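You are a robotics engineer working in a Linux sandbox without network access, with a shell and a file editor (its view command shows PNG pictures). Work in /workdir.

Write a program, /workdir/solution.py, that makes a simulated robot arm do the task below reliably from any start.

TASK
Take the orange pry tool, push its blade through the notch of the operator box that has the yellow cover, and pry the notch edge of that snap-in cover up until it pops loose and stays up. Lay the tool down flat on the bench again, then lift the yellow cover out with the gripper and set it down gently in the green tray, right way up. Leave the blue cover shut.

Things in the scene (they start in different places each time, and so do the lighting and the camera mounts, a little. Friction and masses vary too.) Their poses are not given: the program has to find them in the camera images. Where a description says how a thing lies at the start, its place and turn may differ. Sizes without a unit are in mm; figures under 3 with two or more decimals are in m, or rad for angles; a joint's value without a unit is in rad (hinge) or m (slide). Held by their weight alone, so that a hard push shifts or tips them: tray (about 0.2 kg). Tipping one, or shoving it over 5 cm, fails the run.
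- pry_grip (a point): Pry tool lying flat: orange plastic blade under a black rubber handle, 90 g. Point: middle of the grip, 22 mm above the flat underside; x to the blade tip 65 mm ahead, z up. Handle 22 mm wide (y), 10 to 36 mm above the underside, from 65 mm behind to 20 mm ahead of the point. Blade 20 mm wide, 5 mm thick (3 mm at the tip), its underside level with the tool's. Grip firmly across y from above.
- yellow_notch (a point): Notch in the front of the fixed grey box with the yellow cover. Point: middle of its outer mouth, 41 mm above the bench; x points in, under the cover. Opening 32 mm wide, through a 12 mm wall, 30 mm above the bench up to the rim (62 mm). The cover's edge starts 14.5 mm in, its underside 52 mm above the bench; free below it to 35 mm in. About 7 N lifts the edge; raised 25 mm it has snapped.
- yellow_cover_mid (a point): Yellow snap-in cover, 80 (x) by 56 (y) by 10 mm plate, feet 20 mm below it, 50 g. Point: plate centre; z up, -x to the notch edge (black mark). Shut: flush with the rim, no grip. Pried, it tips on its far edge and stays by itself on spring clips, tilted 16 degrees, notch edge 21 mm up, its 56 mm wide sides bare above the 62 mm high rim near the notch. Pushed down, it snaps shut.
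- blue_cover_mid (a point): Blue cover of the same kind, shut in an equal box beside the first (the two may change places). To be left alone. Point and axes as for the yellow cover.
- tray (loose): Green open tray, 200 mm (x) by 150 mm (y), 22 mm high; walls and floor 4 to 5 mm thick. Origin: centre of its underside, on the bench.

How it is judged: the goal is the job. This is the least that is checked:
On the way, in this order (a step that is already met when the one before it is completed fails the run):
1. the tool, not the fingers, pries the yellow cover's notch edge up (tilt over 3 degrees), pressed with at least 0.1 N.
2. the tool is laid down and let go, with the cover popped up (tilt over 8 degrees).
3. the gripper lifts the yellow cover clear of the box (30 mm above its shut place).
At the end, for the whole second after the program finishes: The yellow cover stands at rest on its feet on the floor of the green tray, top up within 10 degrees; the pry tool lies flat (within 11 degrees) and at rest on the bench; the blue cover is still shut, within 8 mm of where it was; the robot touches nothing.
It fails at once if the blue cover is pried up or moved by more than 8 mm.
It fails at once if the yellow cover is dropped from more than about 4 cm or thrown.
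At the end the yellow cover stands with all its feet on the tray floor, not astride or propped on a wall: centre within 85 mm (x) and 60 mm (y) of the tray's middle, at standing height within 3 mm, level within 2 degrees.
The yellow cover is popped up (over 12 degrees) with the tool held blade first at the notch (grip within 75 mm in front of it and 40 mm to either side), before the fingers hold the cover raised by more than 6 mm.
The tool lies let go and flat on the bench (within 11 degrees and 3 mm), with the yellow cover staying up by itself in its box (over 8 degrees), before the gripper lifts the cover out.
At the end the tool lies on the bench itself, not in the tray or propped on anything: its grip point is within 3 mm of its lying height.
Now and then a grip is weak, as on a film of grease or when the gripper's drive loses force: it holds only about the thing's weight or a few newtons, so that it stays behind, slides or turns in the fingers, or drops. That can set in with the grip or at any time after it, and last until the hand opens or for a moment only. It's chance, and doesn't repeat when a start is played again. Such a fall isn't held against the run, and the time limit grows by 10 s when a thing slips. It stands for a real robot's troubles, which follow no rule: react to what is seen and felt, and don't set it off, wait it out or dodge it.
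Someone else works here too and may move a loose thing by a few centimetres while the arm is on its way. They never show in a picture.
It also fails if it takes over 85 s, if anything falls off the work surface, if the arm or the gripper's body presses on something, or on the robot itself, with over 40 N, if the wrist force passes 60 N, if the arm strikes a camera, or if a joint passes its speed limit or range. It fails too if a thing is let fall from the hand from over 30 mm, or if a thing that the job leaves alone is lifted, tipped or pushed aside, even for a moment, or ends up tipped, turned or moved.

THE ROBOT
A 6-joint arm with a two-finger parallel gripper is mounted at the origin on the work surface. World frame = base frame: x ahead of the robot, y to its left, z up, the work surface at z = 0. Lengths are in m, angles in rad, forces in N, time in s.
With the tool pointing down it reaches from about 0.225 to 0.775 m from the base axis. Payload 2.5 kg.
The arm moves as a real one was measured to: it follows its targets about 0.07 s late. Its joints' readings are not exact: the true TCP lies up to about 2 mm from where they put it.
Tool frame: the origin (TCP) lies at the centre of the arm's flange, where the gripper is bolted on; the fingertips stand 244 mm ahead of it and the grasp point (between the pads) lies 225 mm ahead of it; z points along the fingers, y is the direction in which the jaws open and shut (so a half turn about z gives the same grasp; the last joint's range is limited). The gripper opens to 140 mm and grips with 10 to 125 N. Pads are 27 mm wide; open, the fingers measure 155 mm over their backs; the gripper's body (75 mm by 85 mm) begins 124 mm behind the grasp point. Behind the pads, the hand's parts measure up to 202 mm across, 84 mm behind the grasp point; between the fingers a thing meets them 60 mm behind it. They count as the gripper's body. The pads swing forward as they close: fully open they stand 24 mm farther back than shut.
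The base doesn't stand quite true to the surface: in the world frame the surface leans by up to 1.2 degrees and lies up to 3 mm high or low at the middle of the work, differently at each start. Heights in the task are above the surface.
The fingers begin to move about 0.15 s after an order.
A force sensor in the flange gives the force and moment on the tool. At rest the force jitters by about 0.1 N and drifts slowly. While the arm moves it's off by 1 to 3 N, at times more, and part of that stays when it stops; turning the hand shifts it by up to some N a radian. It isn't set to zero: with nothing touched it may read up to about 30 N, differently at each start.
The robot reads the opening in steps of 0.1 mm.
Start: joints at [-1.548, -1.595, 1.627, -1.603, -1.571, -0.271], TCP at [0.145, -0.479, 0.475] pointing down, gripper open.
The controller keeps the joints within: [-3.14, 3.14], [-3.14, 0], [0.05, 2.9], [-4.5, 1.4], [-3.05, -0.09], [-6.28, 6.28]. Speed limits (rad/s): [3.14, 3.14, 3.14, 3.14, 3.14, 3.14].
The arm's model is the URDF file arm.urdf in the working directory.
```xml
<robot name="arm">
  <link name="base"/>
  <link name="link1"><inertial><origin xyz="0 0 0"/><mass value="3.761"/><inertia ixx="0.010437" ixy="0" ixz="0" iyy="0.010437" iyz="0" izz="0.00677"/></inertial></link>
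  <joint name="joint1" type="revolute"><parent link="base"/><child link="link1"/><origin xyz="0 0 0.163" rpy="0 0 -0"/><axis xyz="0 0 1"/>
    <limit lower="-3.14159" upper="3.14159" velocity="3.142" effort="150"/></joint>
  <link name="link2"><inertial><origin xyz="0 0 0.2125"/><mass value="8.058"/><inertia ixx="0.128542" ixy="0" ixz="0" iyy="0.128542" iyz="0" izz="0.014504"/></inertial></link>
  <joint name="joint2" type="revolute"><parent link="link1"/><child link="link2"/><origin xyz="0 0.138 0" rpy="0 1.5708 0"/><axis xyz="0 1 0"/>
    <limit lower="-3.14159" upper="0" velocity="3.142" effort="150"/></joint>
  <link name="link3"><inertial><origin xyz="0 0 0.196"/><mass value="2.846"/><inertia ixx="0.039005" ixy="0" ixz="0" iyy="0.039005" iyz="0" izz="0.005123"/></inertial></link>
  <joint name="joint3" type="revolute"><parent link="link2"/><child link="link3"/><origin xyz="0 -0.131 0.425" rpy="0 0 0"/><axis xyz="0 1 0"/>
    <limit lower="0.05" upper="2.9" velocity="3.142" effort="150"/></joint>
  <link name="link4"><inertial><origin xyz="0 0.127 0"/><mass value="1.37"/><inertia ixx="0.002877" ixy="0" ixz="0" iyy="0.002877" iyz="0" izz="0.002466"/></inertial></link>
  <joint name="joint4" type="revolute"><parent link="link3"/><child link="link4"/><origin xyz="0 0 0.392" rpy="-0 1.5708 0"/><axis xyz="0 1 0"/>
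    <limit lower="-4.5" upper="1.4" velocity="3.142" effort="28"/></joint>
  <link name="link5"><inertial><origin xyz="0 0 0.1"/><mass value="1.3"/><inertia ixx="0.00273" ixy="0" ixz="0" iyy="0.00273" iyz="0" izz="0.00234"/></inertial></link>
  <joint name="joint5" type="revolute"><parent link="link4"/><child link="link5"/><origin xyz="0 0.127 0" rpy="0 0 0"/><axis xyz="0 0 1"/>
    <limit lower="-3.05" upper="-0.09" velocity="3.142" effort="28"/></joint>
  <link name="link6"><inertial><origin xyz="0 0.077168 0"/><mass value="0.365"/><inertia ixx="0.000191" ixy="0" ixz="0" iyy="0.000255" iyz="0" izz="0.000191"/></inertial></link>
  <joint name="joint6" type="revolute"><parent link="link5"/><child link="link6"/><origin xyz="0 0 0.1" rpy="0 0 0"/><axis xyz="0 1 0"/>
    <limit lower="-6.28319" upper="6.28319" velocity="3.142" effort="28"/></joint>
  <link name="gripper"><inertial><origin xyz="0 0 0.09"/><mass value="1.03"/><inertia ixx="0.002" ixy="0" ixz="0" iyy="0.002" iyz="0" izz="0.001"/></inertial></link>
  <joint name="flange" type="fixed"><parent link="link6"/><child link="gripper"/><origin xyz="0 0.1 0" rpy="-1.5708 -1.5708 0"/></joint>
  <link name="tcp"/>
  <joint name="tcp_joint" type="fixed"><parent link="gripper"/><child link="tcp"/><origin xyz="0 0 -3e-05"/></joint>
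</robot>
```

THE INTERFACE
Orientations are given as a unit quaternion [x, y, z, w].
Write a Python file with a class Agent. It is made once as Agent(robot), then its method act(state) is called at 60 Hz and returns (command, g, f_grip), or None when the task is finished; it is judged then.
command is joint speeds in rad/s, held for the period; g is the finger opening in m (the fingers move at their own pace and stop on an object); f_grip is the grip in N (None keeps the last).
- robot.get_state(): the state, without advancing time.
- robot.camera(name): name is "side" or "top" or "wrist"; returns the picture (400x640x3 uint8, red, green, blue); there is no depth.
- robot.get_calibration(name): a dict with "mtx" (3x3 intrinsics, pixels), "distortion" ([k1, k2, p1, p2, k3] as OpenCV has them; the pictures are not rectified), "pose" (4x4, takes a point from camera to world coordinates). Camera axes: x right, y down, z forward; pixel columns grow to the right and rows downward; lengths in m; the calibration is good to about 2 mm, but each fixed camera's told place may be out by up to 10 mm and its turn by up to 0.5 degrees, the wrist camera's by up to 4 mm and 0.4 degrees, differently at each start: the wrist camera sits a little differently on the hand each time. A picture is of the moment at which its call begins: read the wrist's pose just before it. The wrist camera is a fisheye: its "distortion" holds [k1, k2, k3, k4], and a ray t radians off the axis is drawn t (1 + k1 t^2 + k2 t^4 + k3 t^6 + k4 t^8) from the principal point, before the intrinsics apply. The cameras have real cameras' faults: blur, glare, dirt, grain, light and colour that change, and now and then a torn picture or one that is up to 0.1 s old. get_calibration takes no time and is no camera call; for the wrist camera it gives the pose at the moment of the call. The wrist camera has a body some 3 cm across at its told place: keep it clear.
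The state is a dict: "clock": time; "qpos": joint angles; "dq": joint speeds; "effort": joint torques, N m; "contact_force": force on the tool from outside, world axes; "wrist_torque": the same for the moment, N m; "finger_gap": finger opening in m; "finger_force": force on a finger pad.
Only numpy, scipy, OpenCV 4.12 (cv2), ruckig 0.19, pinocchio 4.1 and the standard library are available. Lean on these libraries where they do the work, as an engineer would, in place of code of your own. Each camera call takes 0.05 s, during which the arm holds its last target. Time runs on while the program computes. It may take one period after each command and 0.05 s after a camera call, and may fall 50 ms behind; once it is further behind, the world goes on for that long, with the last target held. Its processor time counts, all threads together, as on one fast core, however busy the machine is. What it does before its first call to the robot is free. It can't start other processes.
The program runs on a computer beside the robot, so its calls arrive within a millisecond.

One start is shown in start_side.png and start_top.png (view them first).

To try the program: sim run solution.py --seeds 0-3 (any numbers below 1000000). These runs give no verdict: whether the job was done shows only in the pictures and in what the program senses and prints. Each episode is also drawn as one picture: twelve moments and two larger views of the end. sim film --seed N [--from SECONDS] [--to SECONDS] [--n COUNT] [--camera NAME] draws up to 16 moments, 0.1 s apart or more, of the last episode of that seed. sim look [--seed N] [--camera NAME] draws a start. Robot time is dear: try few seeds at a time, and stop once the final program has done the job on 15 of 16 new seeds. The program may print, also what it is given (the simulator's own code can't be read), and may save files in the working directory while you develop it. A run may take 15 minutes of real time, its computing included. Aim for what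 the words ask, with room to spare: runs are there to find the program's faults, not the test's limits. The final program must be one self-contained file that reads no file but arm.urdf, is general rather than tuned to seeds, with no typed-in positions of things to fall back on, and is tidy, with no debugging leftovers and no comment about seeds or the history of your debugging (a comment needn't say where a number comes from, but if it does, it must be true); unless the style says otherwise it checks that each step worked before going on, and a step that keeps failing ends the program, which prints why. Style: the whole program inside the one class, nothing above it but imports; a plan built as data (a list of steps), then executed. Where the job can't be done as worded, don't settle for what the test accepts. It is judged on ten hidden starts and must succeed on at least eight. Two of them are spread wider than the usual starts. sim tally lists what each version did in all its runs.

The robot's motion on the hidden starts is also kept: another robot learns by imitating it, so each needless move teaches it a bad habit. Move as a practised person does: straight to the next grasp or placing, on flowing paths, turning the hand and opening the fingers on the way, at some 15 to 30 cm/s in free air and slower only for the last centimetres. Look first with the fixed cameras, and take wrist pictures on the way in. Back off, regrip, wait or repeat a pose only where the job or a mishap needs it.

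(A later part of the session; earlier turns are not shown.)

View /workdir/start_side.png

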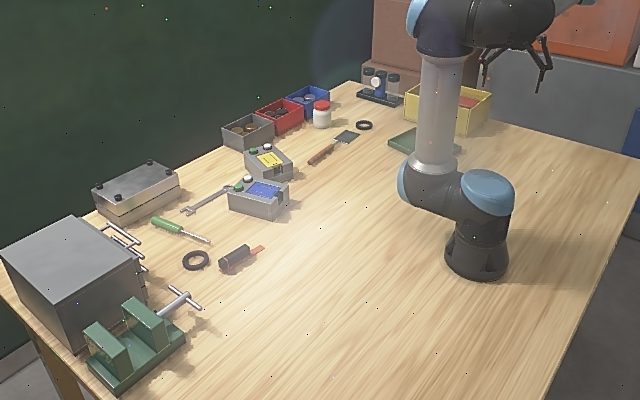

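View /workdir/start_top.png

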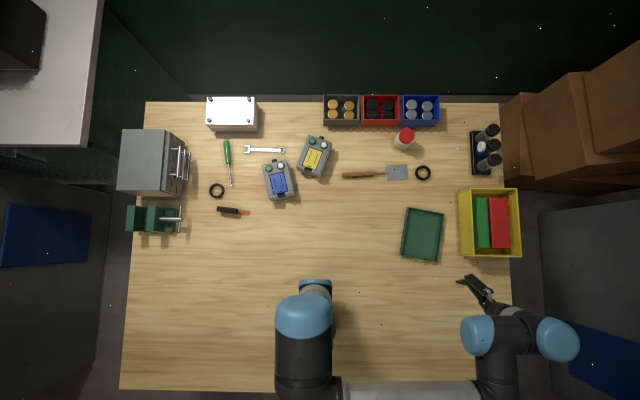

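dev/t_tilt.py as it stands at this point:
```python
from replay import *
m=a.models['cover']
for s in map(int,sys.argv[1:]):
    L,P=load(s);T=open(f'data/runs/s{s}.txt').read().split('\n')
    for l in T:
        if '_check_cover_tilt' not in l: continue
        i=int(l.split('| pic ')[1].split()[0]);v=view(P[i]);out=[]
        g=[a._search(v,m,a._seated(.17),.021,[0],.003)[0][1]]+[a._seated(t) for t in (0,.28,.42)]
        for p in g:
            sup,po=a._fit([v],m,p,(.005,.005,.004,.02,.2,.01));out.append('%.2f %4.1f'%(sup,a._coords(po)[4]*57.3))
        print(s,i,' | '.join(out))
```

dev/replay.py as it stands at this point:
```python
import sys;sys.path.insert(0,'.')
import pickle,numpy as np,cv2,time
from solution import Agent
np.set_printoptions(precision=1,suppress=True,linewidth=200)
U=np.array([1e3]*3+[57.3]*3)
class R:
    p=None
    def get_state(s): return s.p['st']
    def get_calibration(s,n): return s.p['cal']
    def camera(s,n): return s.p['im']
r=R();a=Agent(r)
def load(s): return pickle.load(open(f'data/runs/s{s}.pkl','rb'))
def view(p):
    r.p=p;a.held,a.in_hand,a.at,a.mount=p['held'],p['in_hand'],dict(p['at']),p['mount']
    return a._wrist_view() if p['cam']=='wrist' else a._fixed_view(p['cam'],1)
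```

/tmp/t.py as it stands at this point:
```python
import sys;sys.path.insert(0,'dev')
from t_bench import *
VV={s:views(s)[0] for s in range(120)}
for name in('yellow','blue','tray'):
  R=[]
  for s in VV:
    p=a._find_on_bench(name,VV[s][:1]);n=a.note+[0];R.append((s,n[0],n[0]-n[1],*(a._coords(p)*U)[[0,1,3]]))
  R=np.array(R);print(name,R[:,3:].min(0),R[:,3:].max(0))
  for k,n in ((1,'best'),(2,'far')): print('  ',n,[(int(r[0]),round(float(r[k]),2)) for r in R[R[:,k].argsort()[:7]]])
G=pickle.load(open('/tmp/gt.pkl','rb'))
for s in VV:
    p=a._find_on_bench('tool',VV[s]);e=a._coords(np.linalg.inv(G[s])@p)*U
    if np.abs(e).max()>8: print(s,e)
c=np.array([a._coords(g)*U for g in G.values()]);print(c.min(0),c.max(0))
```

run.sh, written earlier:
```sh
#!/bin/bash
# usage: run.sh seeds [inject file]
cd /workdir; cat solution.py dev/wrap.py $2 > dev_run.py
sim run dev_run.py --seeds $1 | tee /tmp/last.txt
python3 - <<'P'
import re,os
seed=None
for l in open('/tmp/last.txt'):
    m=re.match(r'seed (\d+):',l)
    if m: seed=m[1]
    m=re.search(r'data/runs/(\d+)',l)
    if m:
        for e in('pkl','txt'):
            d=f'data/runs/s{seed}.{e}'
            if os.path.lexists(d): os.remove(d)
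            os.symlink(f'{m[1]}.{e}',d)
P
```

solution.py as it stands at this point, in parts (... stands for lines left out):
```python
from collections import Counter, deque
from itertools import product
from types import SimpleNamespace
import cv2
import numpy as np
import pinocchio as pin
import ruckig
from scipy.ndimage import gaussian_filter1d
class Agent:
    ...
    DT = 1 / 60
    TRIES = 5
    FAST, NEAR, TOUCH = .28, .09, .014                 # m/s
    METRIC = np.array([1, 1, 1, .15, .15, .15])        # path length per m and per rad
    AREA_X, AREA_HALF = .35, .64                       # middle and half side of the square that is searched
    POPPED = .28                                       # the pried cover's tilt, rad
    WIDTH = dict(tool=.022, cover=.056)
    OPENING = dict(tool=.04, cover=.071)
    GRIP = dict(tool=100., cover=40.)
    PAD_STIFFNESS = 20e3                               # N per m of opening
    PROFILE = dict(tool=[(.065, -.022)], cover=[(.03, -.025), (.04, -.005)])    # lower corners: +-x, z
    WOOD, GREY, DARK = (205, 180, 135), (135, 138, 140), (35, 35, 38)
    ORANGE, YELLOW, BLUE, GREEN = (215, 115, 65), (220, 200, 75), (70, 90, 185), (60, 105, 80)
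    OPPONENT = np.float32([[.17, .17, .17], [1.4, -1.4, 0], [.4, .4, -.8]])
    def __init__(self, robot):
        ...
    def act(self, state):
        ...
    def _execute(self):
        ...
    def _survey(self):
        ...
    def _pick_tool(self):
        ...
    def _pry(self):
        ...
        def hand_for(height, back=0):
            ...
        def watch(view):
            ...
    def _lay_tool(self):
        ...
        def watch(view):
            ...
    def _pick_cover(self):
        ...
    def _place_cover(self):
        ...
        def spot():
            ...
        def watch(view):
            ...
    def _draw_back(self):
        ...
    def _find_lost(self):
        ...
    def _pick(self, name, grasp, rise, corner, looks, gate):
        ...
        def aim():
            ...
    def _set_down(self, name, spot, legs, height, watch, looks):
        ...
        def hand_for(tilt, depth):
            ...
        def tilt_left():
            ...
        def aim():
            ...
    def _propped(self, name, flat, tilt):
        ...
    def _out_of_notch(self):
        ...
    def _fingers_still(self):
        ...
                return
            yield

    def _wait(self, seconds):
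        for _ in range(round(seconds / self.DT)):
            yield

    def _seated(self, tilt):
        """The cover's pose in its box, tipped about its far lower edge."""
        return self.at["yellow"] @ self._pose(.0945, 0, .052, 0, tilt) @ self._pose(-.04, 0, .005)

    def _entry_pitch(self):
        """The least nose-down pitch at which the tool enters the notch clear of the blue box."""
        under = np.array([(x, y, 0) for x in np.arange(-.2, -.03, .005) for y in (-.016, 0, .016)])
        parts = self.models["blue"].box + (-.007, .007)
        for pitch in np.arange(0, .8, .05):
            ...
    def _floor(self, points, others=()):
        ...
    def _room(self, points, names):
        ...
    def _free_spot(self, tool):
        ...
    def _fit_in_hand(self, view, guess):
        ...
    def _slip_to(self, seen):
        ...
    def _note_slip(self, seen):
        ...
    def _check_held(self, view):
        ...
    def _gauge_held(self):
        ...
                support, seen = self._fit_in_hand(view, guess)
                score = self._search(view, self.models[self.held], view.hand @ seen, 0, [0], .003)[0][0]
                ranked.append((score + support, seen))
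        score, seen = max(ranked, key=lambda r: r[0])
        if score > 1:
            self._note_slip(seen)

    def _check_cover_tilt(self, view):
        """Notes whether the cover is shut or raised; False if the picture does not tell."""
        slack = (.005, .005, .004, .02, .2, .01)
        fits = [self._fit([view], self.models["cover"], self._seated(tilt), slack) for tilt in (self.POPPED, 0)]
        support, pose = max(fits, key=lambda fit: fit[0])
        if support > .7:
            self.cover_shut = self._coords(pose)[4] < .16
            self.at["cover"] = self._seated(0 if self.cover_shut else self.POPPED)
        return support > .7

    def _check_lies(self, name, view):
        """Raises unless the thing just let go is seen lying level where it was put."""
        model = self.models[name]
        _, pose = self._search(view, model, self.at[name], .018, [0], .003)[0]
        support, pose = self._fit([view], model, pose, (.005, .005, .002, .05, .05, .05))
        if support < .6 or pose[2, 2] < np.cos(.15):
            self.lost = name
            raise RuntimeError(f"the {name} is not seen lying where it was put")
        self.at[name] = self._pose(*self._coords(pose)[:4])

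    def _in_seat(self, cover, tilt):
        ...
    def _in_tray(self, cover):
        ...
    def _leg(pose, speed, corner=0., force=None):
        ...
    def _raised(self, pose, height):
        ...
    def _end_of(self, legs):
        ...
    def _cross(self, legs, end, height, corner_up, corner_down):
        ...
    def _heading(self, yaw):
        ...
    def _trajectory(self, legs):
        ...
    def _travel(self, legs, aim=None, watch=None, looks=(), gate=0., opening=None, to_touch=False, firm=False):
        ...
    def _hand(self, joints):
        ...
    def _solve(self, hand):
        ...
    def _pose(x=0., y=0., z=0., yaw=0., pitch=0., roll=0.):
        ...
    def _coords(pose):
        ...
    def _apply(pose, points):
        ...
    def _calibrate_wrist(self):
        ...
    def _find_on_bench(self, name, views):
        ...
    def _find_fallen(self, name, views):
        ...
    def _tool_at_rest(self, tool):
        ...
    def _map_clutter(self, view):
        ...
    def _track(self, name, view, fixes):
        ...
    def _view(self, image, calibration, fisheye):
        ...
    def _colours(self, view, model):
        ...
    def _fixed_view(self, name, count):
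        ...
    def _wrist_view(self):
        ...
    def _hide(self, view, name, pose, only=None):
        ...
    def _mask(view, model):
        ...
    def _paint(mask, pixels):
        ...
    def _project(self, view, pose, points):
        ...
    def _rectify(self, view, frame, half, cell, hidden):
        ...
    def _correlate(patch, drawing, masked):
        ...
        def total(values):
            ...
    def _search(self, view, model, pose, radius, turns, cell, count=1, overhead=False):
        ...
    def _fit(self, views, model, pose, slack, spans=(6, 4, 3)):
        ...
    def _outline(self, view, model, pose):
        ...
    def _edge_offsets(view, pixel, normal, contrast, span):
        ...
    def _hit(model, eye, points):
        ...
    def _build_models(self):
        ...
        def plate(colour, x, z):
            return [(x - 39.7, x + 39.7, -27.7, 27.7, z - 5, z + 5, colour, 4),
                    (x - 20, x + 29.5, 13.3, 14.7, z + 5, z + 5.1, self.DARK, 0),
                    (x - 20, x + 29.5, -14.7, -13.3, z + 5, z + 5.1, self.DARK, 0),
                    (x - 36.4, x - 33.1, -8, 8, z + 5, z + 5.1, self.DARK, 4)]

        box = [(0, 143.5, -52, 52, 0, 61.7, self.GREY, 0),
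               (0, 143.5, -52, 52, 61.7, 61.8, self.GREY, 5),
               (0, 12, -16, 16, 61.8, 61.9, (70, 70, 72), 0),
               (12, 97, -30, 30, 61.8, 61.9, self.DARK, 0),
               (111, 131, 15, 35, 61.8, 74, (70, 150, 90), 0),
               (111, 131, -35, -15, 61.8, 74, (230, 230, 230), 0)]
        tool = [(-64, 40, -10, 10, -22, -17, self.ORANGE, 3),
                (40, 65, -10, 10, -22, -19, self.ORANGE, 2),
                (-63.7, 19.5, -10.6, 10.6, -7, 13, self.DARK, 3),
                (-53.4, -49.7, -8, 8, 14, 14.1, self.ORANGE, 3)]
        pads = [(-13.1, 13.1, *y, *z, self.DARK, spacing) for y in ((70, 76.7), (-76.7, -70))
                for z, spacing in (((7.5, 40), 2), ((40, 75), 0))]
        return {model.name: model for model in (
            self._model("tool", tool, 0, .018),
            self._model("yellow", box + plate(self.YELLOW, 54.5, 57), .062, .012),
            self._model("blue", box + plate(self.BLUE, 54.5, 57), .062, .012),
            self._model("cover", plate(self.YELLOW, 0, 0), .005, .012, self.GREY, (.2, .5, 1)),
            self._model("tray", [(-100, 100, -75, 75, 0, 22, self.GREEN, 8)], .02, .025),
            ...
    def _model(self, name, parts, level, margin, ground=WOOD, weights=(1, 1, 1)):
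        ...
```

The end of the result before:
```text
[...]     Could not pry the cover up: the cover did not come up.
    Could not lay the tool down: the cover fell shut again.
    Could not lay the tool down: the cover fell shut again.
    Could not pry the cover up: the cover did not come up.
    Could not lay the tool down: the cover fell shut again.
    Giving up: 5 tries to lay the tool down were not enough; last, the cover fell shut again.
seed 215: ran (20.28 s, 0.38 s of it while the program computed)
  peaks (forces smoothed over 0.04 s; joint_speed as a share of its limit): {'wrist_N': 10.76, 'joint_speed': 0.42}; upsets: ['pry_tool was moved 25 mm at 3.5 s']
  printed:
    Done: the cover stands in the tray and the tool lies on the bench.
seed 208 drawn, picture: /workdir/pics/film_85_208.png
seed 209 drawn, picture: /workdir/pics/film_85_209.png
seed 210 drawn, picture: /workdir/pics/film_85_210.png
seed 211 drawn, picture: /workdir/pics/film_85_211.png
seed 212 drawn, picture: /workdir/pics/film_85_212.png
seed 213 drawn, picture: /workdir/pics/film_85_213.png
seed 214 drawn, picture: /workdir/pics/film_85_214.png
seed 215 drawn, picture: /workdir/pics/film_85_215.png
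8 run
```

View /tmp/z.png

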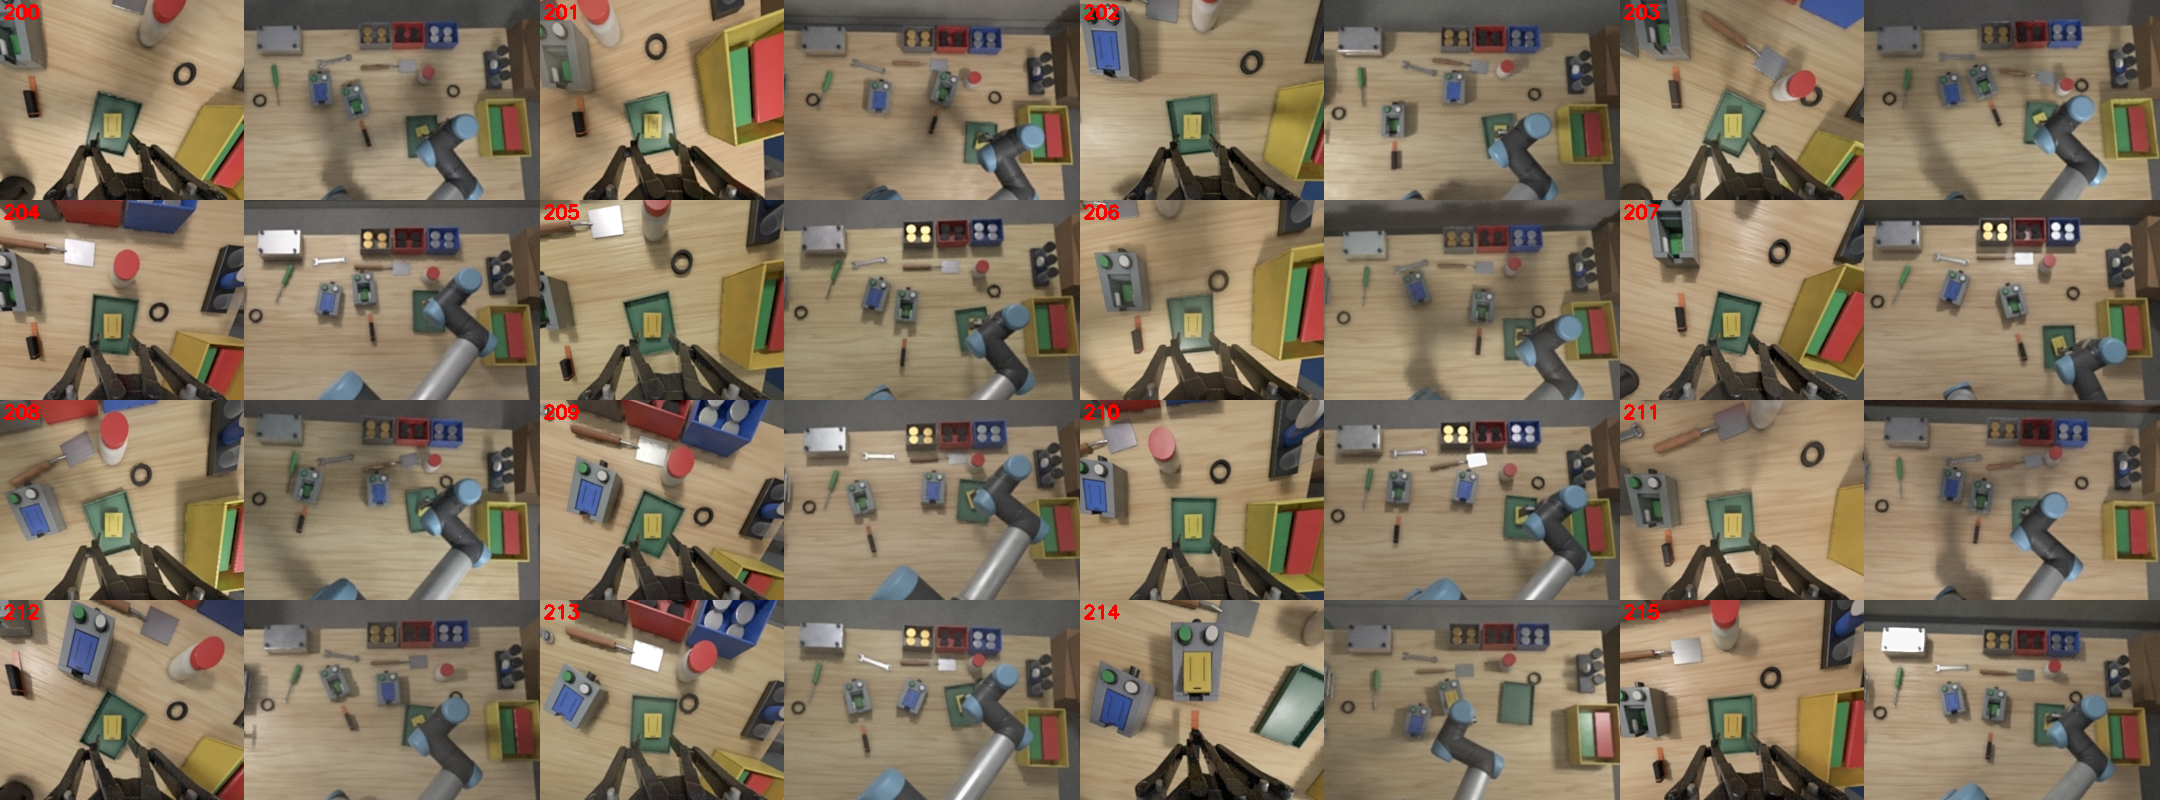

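```bash
cd /workdir && sim film --seed 214 --from 8.6 --to 12.4 --n 12 --camera wrist
```

```text
picture: /workdir/pics/part_2_214.png
```

View /workdir/pics/part_2_214.png

View /workdir/pics/film_85_214.png

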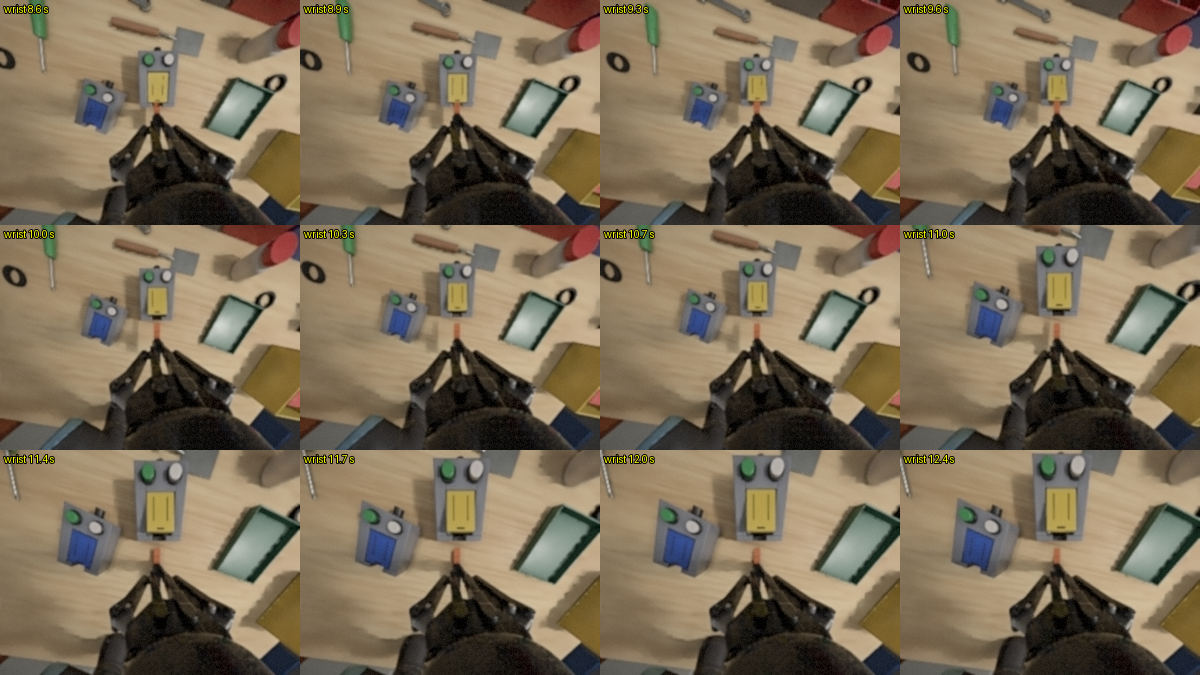

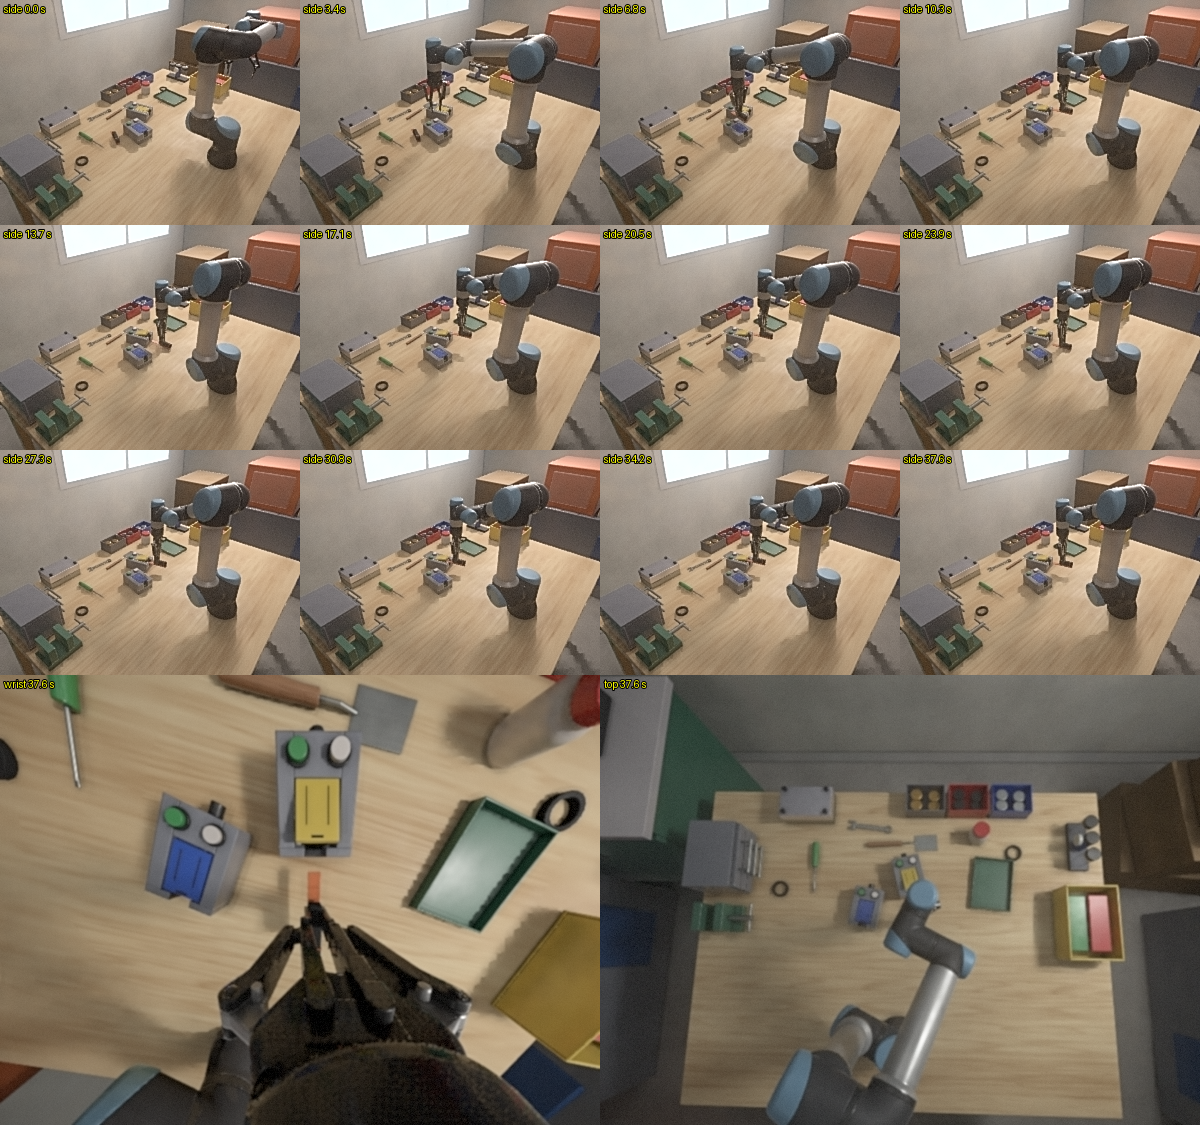

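```bash
cd /workdir && dev/run.sh 214 | head -12; grep -e "_track yellow" -e tilt data/runs/s214.txt | cut -c1-100 | head -8; python3 dev/t_tilt.py 214; cat > /tmp/t.py <<'E'
import sys;sys.path.insert(0,'dev')
from replay import *
L,P=load(214);m=a.models['cover'];I=[]
for l in [l for l in open('data/runs/s214.txt') if '_check_cover_tilt' in l][:4]:
    i=int(l.split('| pic ')[1].split()[0]);v=view(P[i])
    for t in (0,.28):
        o=cv2.resize(P[i]['im'][:,:,::-1],None,fx=4,fy=4,interpolation=cv2.INTER_CUBIC)
        sup,po=a._fit([v],m,a._seated(t),(.005,.005,.004,.02,.2,.01))
        print(i,t,sup,a._coords(np.linalg.inv(a.at['yellow'])@po)*U)
        for p,c in((a._seated(t),(255,0,0)),(po,(0,0,255))):
            for q in a._outline(v,m,p)[1]:cv2.circle(o,tuple(((q+.5)*4).astype(int)),2,c,-1)
        I.append(cv2.getRectSubPix(o,(400,480),tuple(4*a._project(v,po,np.zeros((1,3)))[0])))
I+=[0*I[0]]*(-len(I)%4)
cv2.imwrite('/tmp/z.png',np.vstack([np.hstack(I[i:i+4]) for i in range(0,len(I),4)]))
E
python3 /tmp/t.py
```

View /tmp/z.png

```text
seed 214: ran (20.22 s, 0.28 s of it while the program computed)
  peaks (forces smoothed over 0.04 s; joint_speed as a share of its limit): {'wrist_N': 16.04, 'joint_speed': 0.45}; upsets: ['pry_tool was moved 24 mm at 3.1 s']
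  printed:
    Done: the cover stands in the tray and the tool lies on the bench.
    data/runs/1799220826988432461
seed 214 drawn, picture: /workdir/pics/film_86_214.png
1 run
 7.02   _track yellow None -> False | pic 8 z128 v27 14ms
 7.30   _track yellow None -> True | pic 9 z124 v20 20ms
 7.58   _track yellow None -> True | pic 10 z87 v15 16ms
 9.35   _check_cover_tilt  None -> True | pic 11 z108 v0 12ms
 9.83   _check_cover_tilt  None -> True | pic 12 z108 v12 8ms
214 11 0.87 10.5 | 0.81  8.0 | 0.89 11.7 | 0.76 20.9
214 12 0.76 18.7 | 0.68 16.8 | 0.79 19.3 | 0.79 19.9
11 0 0.8064516129032258 [54.8  1.1 71.4 -0.3  8.  -0.2]
11 0.28 0.8870967741935484 [55.   1.2 74.8 -0.3 11.7 -0.2]
12 0 0.6842105263157895 [56.6  1.3 68.3 -0.6 16.8 -0.2]
12 0.28 0.7894736842105263 [55.9  1.2 73.4 -0.6 19.3 -0.4]
```

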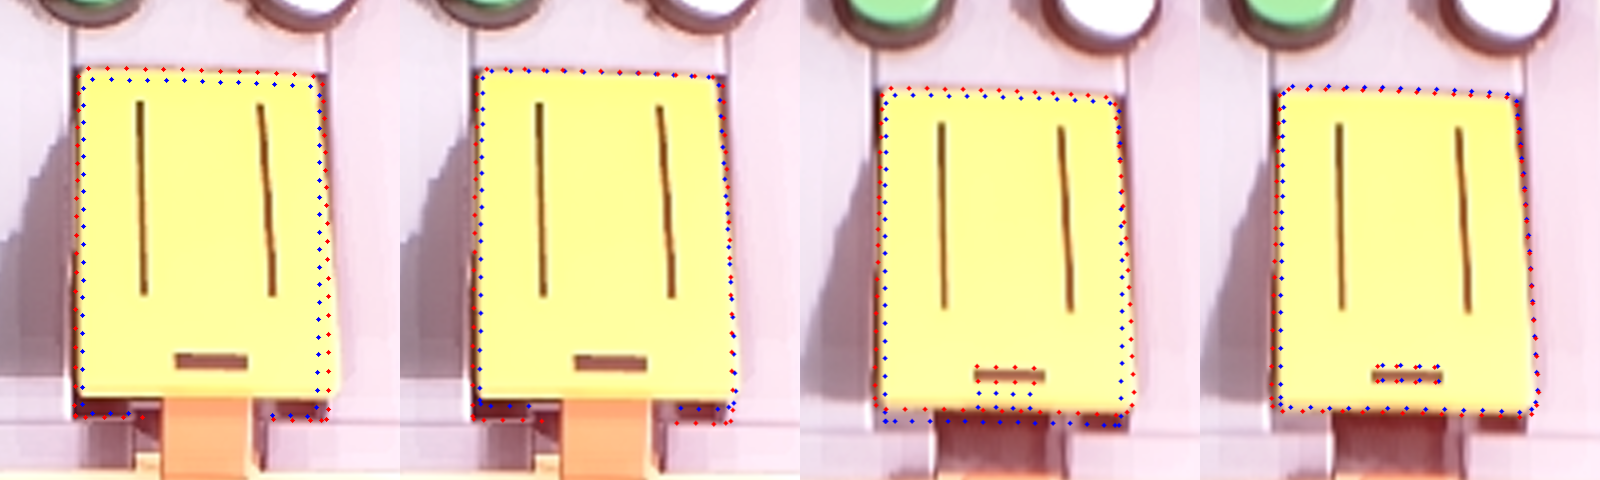

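```bash
cd /workdir && cat > dev/t_tilt2.py <<'E'
from replay import *
import glob,re
m=a.models['cover'];R=[]
for f in sorted(glob.glob('data/runs/s*.pkl')):
    s=int(re.findall(r'\d+',f)[0]);L,P=load(s);T=open(f[:-3]+'txt').read().split('\n')
    up=[int(l.split('| pic ')[1].split()[0]) for l in T if '_check_cover_tilt' in l]
    if not up: continue
    items=[(up[0]-1,0)]+[(i,int(not(s in(31,32,34) and k<2))) for k,i in enumerate(up)]
    for i,label in items:
        v=view(P[i]);a.at['yellow']=P[up[0]]['at']['yellow'] if i<up[0] else a.at['yellow']
        fits=[a._fit([v],m,a._seated(t),(.005,.005,.004,.02,.2,.01)) for t in (.28,0)]
        e=[a._apply(np.linalg.inv(a.at['yellow'])@p,np.array([-.04,0,0]))[2]*1e3 for _,p in fits];k=int(fits[1][0]>fits[0][0])
        R.append((s,i,label,fits[k][0],e[k],a._coords(fits[k][1])[4]*57.3,*e,fits[0][0],fits[1][0]))
R=np.array(R);np.set_printoptions(precision=2)
for lab in(0,1):
    Q=R[R[:,2]==lab];print('label',lab,len(Q),'min support',np.sort(Q[:,3])[:4])
    o=Q[:,4].argsort();print(Q[o[:6]] if lab else Q[o[-6:]]);print('pitch',Q[:,5].min(),Q[:,5].max())
E
python3 dev/t_tilt2.py
```

```text
label 0 55 min support [0.74 0.76 0.79 0.79]
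[[ 36.    10.     0.     0.84  65.18   6.38  65.18  59.9    0.84   0.83]
 [ 35.    10.     0.     0.97  65.9    4.37  65.9   61.08   0.97   0.97]
 [ 24.    20.     0.     0.91  68.1    2.76  70.87  68.1    0.89   0.91]
 [ 23.    10.     0.     0.86  70.23   4.24  70.23  68.     0.86   0.86]
 [214.    10.     0.     0.91  70.9    5.46  74.18  70.9    0.89   0.91]
 [ 71.    10.     0.     0.87  71.59   4.43  71.59  69.28   0.87   0.87]]
pitch -1.2210253788551675 6.377994090669245
label 1 100 min support [0.79 0.82 0.82 0.85]
[[30.   12.    1.    0.99 75.24 15.26 78.11 75.24  0.96  0.99]
 [ 9.   14.    1.    0.89 75.31 16.39 75.31 71.22  0.89  0.89]
 [19.   20.    1.    1.   76.   14.93 78.25 76.    0.99  1.  ]
 [39.   12.    1.    0.88 77.02 16.67 80.2  77.02  0.79  0.88]
 [25.   12.    1.    0.93 77.08 18.17 82.09 77.08  0.89  0.93]
 [43.   16.    1.    0.95 77.15 16.07 79.66 77.15  0.93  0.95]]
pitch 11.747680928543238 25.637378434146292
```

```bash
cd /workdir && cat > dev/t_tilt3.py <<'E'
from replay import *
import glob,re,os
def plate(colour, x, z):
    return [(x - 39.7, x + 39.7, -27.7, 27.7, z - 5, z + 5, colour, 4),(x - 20, x + 29.5, 13.3, 14.7, z + 5, z + 5.1, a.DARK, 0),(x - 20, x + 29.5, -14.7, -13.3, z + 5, z + 5.1, a.DARK, 0),(x - 36.4, x - 33.1, -8, 8, z + 5, z + 5.1, a.DARK, 4)]
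m=a._model('cover',plate(a.YELLOW,-40,5),.005,.012,a.GREY);V=[]
for f in sorted(glob.glob('data/runs/s*.pkl')):
    s=int(re.findall(r'\d+',f)[0]);L,P=load(s);T=open(f[:-3]+'txt').read().split('\n')
    up=[int(l.split('| pic ')[1].split()[0]) for l in T if '_check_cover_tilt' in l]
    if not up: continue
    for i,label in [(up[0]-1,0)]+[(i,int(not(s in(31,32,34) and k<2))) for k,i in enumerate(up)]:
        v=view(P[i]);V.append((s,i,label,v,P[max(i,up[0])]['at']['yellow']))
np.set_printoptions(precision=2)
for slack in [(.003,.003,.001,.02,.2,.01),(.001,.003,.0003,.02,.2,.01),(.0003,.003,.0001,.02,.2,.01),(.003,.003,.0001,.02,.2,.01)]:
  R=[]
  for s,i,label,v,y in V:
    fits=[a._fit([v],m,y@a._pose(.0945,0,.052,0,t),slack) for t in (.28,0)];k=int(fits[1][0]>fits[0][0])
    e=[a._coords(p)[4]*57.3 for _,p in fits];R.append((s,i,label,fits[k][0],e[k],*e,fits[0][0],fits[1][0]))
  R=np.array(R);print(slack)
  for lab in(0,1):
    Q=R[R[:,2]==lab];print('label',lab,len(Q),'min support',np.sort(Q[:,3])[:4],'range of start .28/0',Q[:,5].min().round(1),Q[:,5].max().round(1),Q[:,6].min().round(1),Q[:,6].max().round(1))
    o=Q[:,4].argsort();print(Q[o[:3]] if lab else Q[o[-3:]])
  print(R[R[:,0]==214])
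E
python3 dev/t_tilt3.py
```

```text
(0.003, 0.003, 0.001, 0.02, 0.2, 0.01)
label 0 55 min support [0.78 0.78 0.8  0.82] range of start .28/0 -0.5 16.6 -1.3 5.9
[[ 36.    10.     0.     0.84   4.93   4.93   2.23   0.84   0.82]
 [ 35.    10.     0.     0.94   5.28   5.28   4.76   0.94   0.94]
 [214.    10.     0.     0.83   8.36   8.36   5.86   0.83   0.82]]
label 1 100 min support [0.75 0.77 0.78 0.78] range of start .28/0 15.0 26.0 14.9 28.5
[[41.   12.    1.    0.92 15.01 15.01 14.93  0.92  0.92]
 [ 3.   14.    1.    0.91 15.24 15.24 18.4   0.91  0.72]
 [73.   12.    1.    0.84 15.26 15.26 18.49  0.84  0.75]]
[[214.    10.     0.     0.83   8.36   8.36   5.86   0.83   0.82]
 [214.    11.     1.     0.77  20.5   20.82  20.5    0.76   0.77]
 [214.    12.     1.     0.78  18.91  18.91  18.22   0.78   0.66]]
(0.001, 0.003, 0.0003, 0.02, 0.2, 0.01)
label 0 55 min support [0.7  0.75 0.78 0.8 ] range of start .28/0 -0.1 14.4 -0.8 5.5
[[ 71.    10.     0.     0.75   5.4    5.4    5.1    0.75   0.7 ]
 [ 35.    10.     0.     0.94   5.45   5.45   5.     0.94   0.94]
 [214.    10.     0.     0.8    5.53   6.31   5.53   0.78   0.8 ]]
label 1 100 min support [0.69 0.71 0.75 0.77] range of start .28/0 14.3 25.4 14.3 28.1
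[[ 3.   14.    1.    0.91 14.3  14.3  14.34  0.91  0.91]
 [12.   14.    1.    0.95 14.48 14.48 14.43  0.95  0.95]
 [ 7.   14.    1.    1.   14.73 14.73 14.67  1.    0.97]]
[[214.    10.     0.     0.8    5.53   6.31   5.53   0.78   0.8 ]
 [214.    11.     1.     0.77  20.37  20.66  20.37   0.76   0.77]
 [214.    12.     1.     0.71  16.85  17.35  16.85   0.66   0.71]]
(0.0003, 0.003, 0.0001, 0.02, 0.2, 0.01)
label 0 55 min support [0.53 0.61 0.62 0.72] range of start .28/0 -2.1 14.7 -3.8 4.0
[[ 35.    10.     0.     0.93   4.03   4.29   4.03   0.92   0.93]
 [ 34.    11.     0.     1.     4.5    4.5    3.73   1.     1.  ]
 [214.    10.     0.     0.53  12.69  12.69   2.37   0.53   0.5 ]]
label 1 100 min support [0.53 0.55 0.58 0.59] range of start .28/0 8.5 23.7 8.4 24.3
[[ 0.   14.    1.    0.58  8.52  8.52  8.47  0.58  0.43]
 [12.   14.    1.    0.61  8.54  8.54  8.43  0.61  0.61]
 [ 7.   14.    1.    0.66  8.87  8.98  8.87  0.63  0.66]]
[[214.    10.     0.     0.53  12.69  12.69   2.37   0.53   0.5 ]
 [214.    11.     1.     0.77  19.85  20.02  19.85   0.76   0.77]
 [214.    12.     1.     0.74  14.91  15.    14.91   0.68   0.74]]
(0.003, 0.003, 0.0001, 0.02, 0.2, 0.01)
label 0 55 min support [0.68 0.74 0.75 0.78] range of start .28/0 -0.4 15.5 -1.3 6.4
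[[ 35.    10.     0.     0.94   5.81   5.81   5.17   0.94   0.94]
 [ 71.    10.     0.     0.74   6.15   6.15   5.66   0.74   0.68]
 [214.    10.     0.     0.75   6.38  10.89   6.38   0.72   0.75]]
label 1 100 min support [0.68 0.68 0.75 0.77] range of start .28/0 15.1 25.8 15.0 28.5
[[41.   12.    1.    0.92 15.06 15.06 15.02  0.92  0.92]
 [73.   12.    1.    0.86 15.21 15.21 15.    0.86  0.86]
 [ 3.   14.    1.    0.91 15.22 15.22 16.68  0.91  0.89]]
[[214.    10.     0.     0.75   6.38  10.89   6.38   0.72   0.75]
 [214.    11.     1.     0.77  20.55  20.81  20.55   0.76   0.77]
 [214.    12.     1.     0.68  18.42  18.42  17.59   0.68   0.66]]
```

```bash
cd /workdir && cat > /tmp/e.py <<'E'
exec(open('dev/ed.py').read())
between('    def _check_cover_tilt(','    def _check_lies','''    def _check_cover_tilt(self, view):
        """Notes whether the cover is shut or tipped up about its far edge; False if the picture does not tell."""
        support, pose = self._fit([view], self.models["hinged"], self._hinge(), (.003, .003, .001, .02, .2, .01))
        if support > .5:
            self.cover_shut = self._coords(pose)[4] < .18
            self.at["cover"] = self._seated(0 if self.cover_shut else self.POPPED)
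        return support > .5

''')
rep('''    def _seated(self, tilt):
        """The cover's pose in its box, tipped about its far lower edge."""
        return self.at["yellow"] @ self._pose(.0945, 0, .052, 0, tilt) @ self._pose(-.04, 0, .005)
''','''    def _hinge(self):
        """The middle of the cover's far lower edge, about which it tips in its box."""
        return self.at["yellow"] @ self._pose(.0945, 0, .052)

    def _seated(self, tilt):
        """The cover's pose in its box at this tilt."""
        return self._hinge() @ self._pose(pitch=tilt) @ self._pose(-.04, 0, .005)
''')
rep('''            self._model("tray",''','''            self._model("hinged", plate(self.YELLOW, -40, 5), 0, 0, self.GREY),
            self._model("tray",''')
save()
E
python3 /tmp/e.py; cat > /tmp/t.py <<'E'
import sys;sys.path.insert(0,'dev')
from replay import *
import glob,re
n=bad=0
for f in sorted(glob.glob('data/runs/s*.pkl')):
    s=int(re.findall(r'\d+',f)[0]);L,P=load(s);T=open(f[:-3]+'txt').read().split('\n')
    up=[int(l.split('| pic ')[1].split()[0]) for l in T if '_check_cover_tilt' in l]
    if not up: continue
    for i,label in [(up[0]-1,0)]+[(i,int(not(s in(31,32,34) and k<2))) for k,i in enumerate(up)]:
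        v=view(P[i]);ok=a._check_cover_tilt(v);n+=1
        if not ok or a.cover_shut==label: print(s,i,label,ok,a.cover_shut);bad+=1
print(n,bad)
E
python3 /tmp/t.py; awk 'length>120' solution.py; grep -n "note\b\|seed" solution.py
```

```text
155 0
```

```bash
cd /workdir && md5sum solution.py && sim run solution.py --seeds 300-307 | grep -v drawn
```

```text
e6b7b097967ccabf8f2fc296bd3eb1d4  solution.py
seed 300: ran (20.07 s, 0.31 s of it while the program computed)
  peaks (forces smoothed over 0.04 s; joint_speed as a share of its limit): {'wrist_N': 14.5, 'joint_speed': 0.69}; upsets: ['pry_tool was moved 15 mm at 3.3 s']
  printed:
    Done: the cover stands in the tray and the tool lies on the bench.
seed 301: ran (20.82 s, 0.56 s of it while the program computed)
  peaks (forces smoothed over 0.04 s; joint_speed as a share of its limit): {'wrist_N': 9.76, 'joint_speed': 0.41}; upsets: ['pry_tool was moved 23 mm at 3.7 s']
  printed:
    Done: the cover stands in the tray and the tool lies on the bench.
seed 302: ran (19.97 s, 0.28 s of it while the program computed)
  peaks (forces smoothed over 0.04 s; joint_speed as a share of its limit): {'wrist_N': 13.3, 'joint_speed': 0.69}; upsets: ['pry_tool was moved 35 mm at 3.2 s']
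  printed:
    Done: the cover stands in the tray and the tool lies on the bench.
seed 303: ran (21.98 s, 0.5 s of it while the program computed)
  peaks (forces smoothed over 0.04 s; joint_speed as a share of its limit): {'wrist_N': 17.05, 'joint_speed': 0.6}
  printed:
    Done: the cover stands in the tray and the tool lies on the bench.
seed 304: ran (20.91 s, 0.41 s of it while the program computed)
  peaks (forces smoothed over 0.04 s; joint_speed as a share of its limit): {'wrist_N': 14.33, 'joint_speed': 0.77}
  printed:
    Done: the cover stands in the tray and the tool lies on the bench.
seed 305: ran (19.59 s, 0.39 s of it while the program computed)
  peaks (forces smoothed over 0.04 s; joint_speed as a share of its limit): {'wrist_N': 12.92, 'joint_speed': 0.76}; upsets: ['pry_tool was moved 32 mm at 2.8 s']
  printed:
    Done: the cover stands in the tray and the tool lies on the bench.
seed 306: ran (19.4 s, 0.57 s of it while the program computed)
  peaks (forces smoothed over 0.04 s; joint_speed as a share of its limit): {'wrist_N': 14.14, 'joint_speed': 0.49}; upsets: ['pry_tool was moved 31 mm at 3.3 s']
  printed:
    Done: the cover stands in the tray and the tool lies on the bench.
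seed 307: ran (19.43 s, 0.23 s of it while the program computed)
  peaks (forces smoothed over 0.04 s; joint_speed as a share of its limit): {'wrist_N': 11.57, 'joint_speed': 0.31}
  printed:
    Done: the cover stands in the tray and the tool lies on the bench.
8 run
```

```bash
cd /workdir && sim run solution.py --seeds 308-315 | grep -v drawn; python3 - <<'E'
import cv2,glob,numpy as np
I=[]
for s in range(300,316):
    im=cv2.imread(sorted(glob.glob(f'pics/film_*_{s}.png'))[-1]);w=im[675:,:600][20:340,130:520];t=im[675:,600:][80:330,150:520]
    o=np.hstack([cv2.resize(w,(244,200)),cv2.resize(t,(296,200))]);cv2.putText(o,str(s),(3,18),0,.6,(0,0,255),2);I.append(o)
cv2.imwrite('/tmp/z.png',np.vstack([np.hstack(I[i:i+4]) for i in range(0,16,4)]))
E
sim tally; md5sum solution.py
```

View /tmp/z.png

```text
seed 308: ran (21.5 s, 0.3 s of it while the program computed)
  peaks (forces smoothed over 0.04 s; joint_speed as a share of its limit): {'wrist_N': 12.75, 'joint_speed': 0.32}; upsets: ['pry_tool was moved 21 mm at 3.7 s']
  printed:
    Done: the cover stands in the tray and the tool lies on the bench.
seed 309: ran (20.29 s, 0.28 s of it while the program computed)
  peaks (forces smoothed over 0.04 s; joint_speed as a share of its limit): {'wrist_N': 10.97, 'joint_speed': 0.31}
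  printed:
    Done: the cover stands in the tray and the tool lies on the bench.
seed 310: ran (20.6 s, 0.32 s of it while the program computed)
  peaks (forces smoothed over 0.04 s; joint_speed as a share of its limit): {'wrist_N': 11.32, 'joint_speed': 0.75}
  printed:
    Done: the cover stands in the tray and the tool lies on the bench.
seed 311: ran (20.48 s, 0.32 s of it while the program computed)
  peaks (forces smoothed over 0.04 s; joint_speed as a share of its limit): {'wrist_N': 14.73, 'joint_speed': 0.39}
  printed:
    Done: the cover stands in the tray and the tool lies on the bench.
seed 312: ran (20.62 s, 0.28 s of it while the program computed)
  peaks (forces smoothed over 0.04 s; joint_speed as a share of its limit): {'wrist_N': 9.35, 'joint_speed': 0.45}; upsets: ['pry_tool was moved 31 mm at 4.1 s']
  printed:
    Done: the cover stands in the tray and the tool lies on the bench.
seed 313: ran (19.89 s, 0.46 s of it while the program computed)
  peaks (forces smoothed over 0.04 s; joint_speed as a share of its limit): {'wrist_N': 12.63, 'joint_speed': 0.28}; upsets: ['pry_tool was moved 16 mm at 3.6 s']
  printed:
    Done: the cover stands in the tray and the tool lies on the bench.
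seed 314: ran (20.74 s, 0.23 s of it while the program computed)
  peaks (forces smoothed over 0.04 s; joint_speed as a share of its limit): {'wrist_N': 20.47, 'joint_speed': 0.76}; upsets: ['pry_tool was moved 18 mm at 3.5 s']
  printed:
    Done: the cover stands in the tray and the tool lies on the bench.
seed 315: ran (20.0 s, 0.48 s of it while the program computed)
  peaks (forces smoothed over 0.04 s; joint_speed as a share of its limit): {'wrist_N': 12.0, 'joint_speed': 0.72}
  printed:
    Done: the cover stands in the tray and the tool lies on the bench.
8 run
versions 1-8: 36 runs
version 9, dev_run.py: 5 runs, on seeds 22-26; peak wrist force 26 N, highest fall 72 mm, largest shift of a thing to be left alone 0 mm
version 10, dev_run.py: 2 runs, on seeds 29-30; peak wrist force 16 N, highest fall 0 mm, largest shift of a thing to be left alone 0 mm
version 11, dev_run.py: 4 runs, on seeds 31-34; peak wrist force 20 N, highest fall 2 mm, largest shift of a thing to be left alone 0 mm
version 12, dev_run.py: 4 runs, on seeds 35-38; peak wrist force 13 N, highest fall 1 mm, largest shift of a thing to be left alone 0 mm
version 13, dev_run.py: 4 runs, on seeds 36-37,71,78; peak wrist force 13 N, highest fall 1 mm, largest shift of a thing to be left alone 0 mm
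version 14, dev_run.py: 6 runs, on seeds 44,47,73,88,93,113; peak wrist force 16 N, highest fall 0 mm, largest shift of a thing to be left alone 0 mm
version 15, dev_run.py: 5 runs, on seeds 39-43; peak wrist force 28 N, highest fall 10 mm, largest shift of a thing to be left alone 0 mm
version 16, dev_run.py: 2 runs, on seeds 45-46; peak wrist force 17 N, highest fall 33 mm, largest shift of a thing to be left alone 0 mm
version 17, dev_run.py: 1 runs, on seeds 45; peak wrist force 14 N, highest fall 1 mm, largest shift of a thing to be left alone 0 mm
version 18, solution.py: 16 runs, on seeds 200-215; peak wrist force 17 N, highest fall 3 mm, largest shift of a thing to be left alone 0 mm
version 19, dev_run.py: 1 runs, on seeds 214; peak wrist force 16 N, highest fall 0 mm, largest shift of a thing to be left alone 0 mm
version 20, solution.py as it stands: 16 runs, on seeds 300-315; peak wrist force 20 N, highest fall 0 mm, largest shift of a thing to be left alone 0 mm
e6b7b097967ccabf8f2fc296bd3eb1d4  solution.py
```

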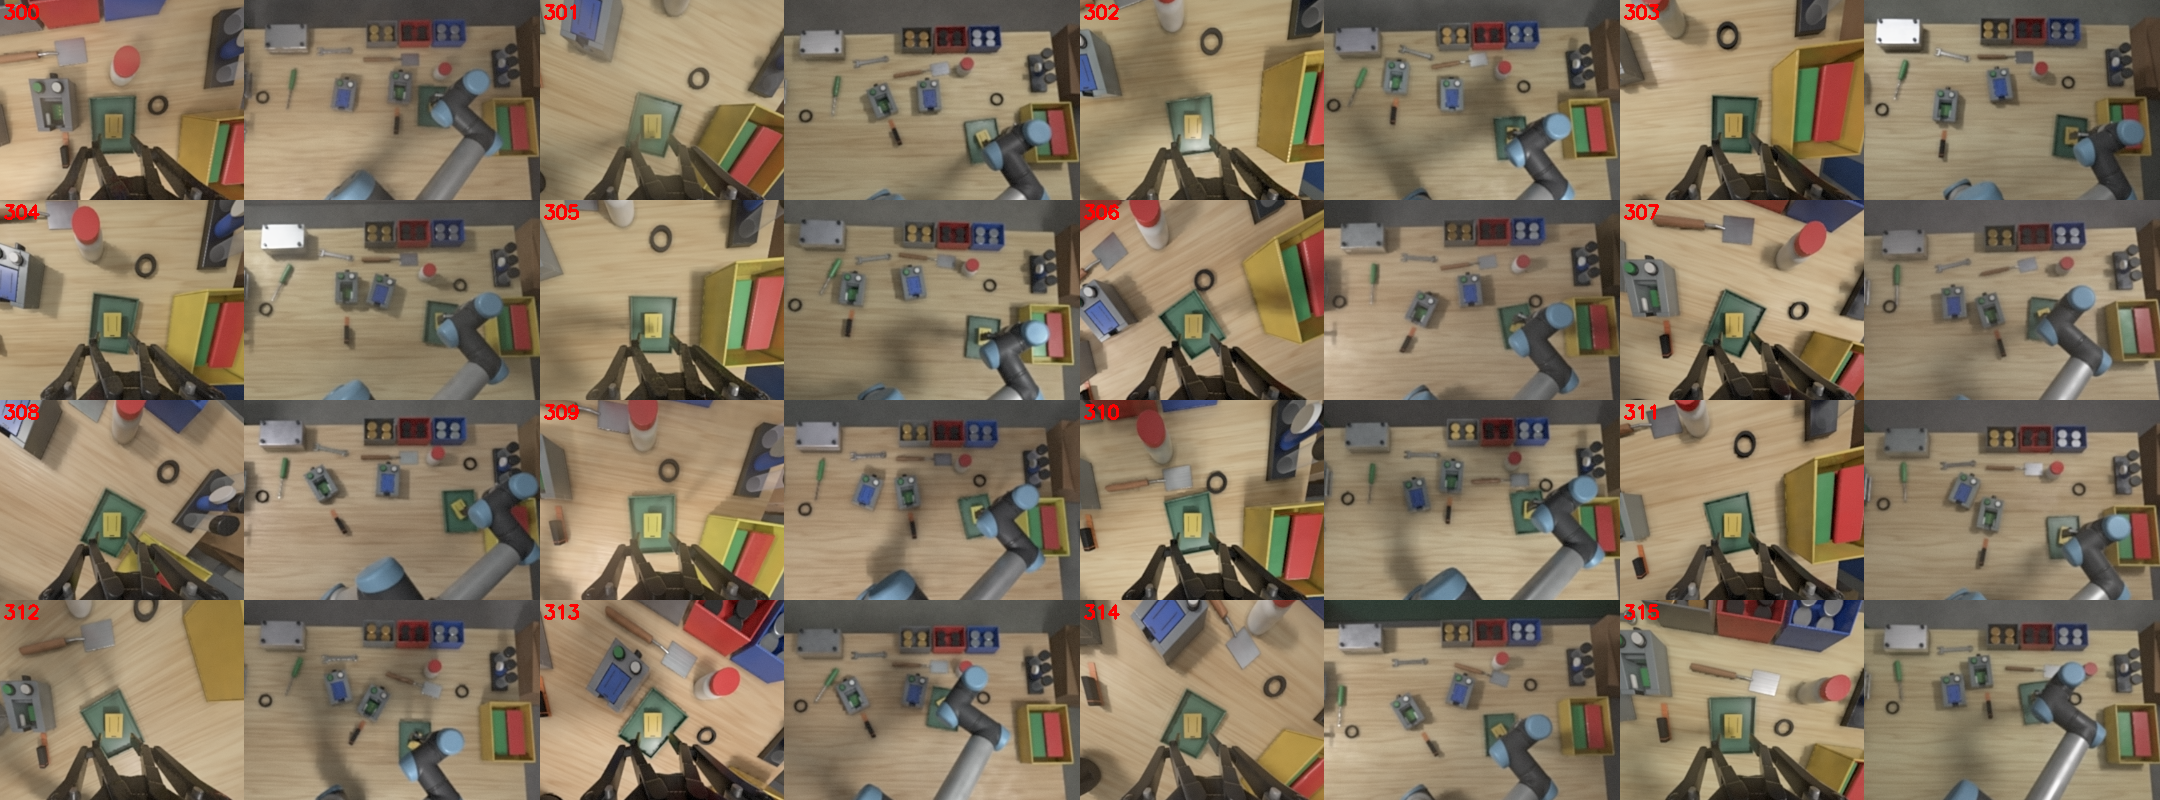

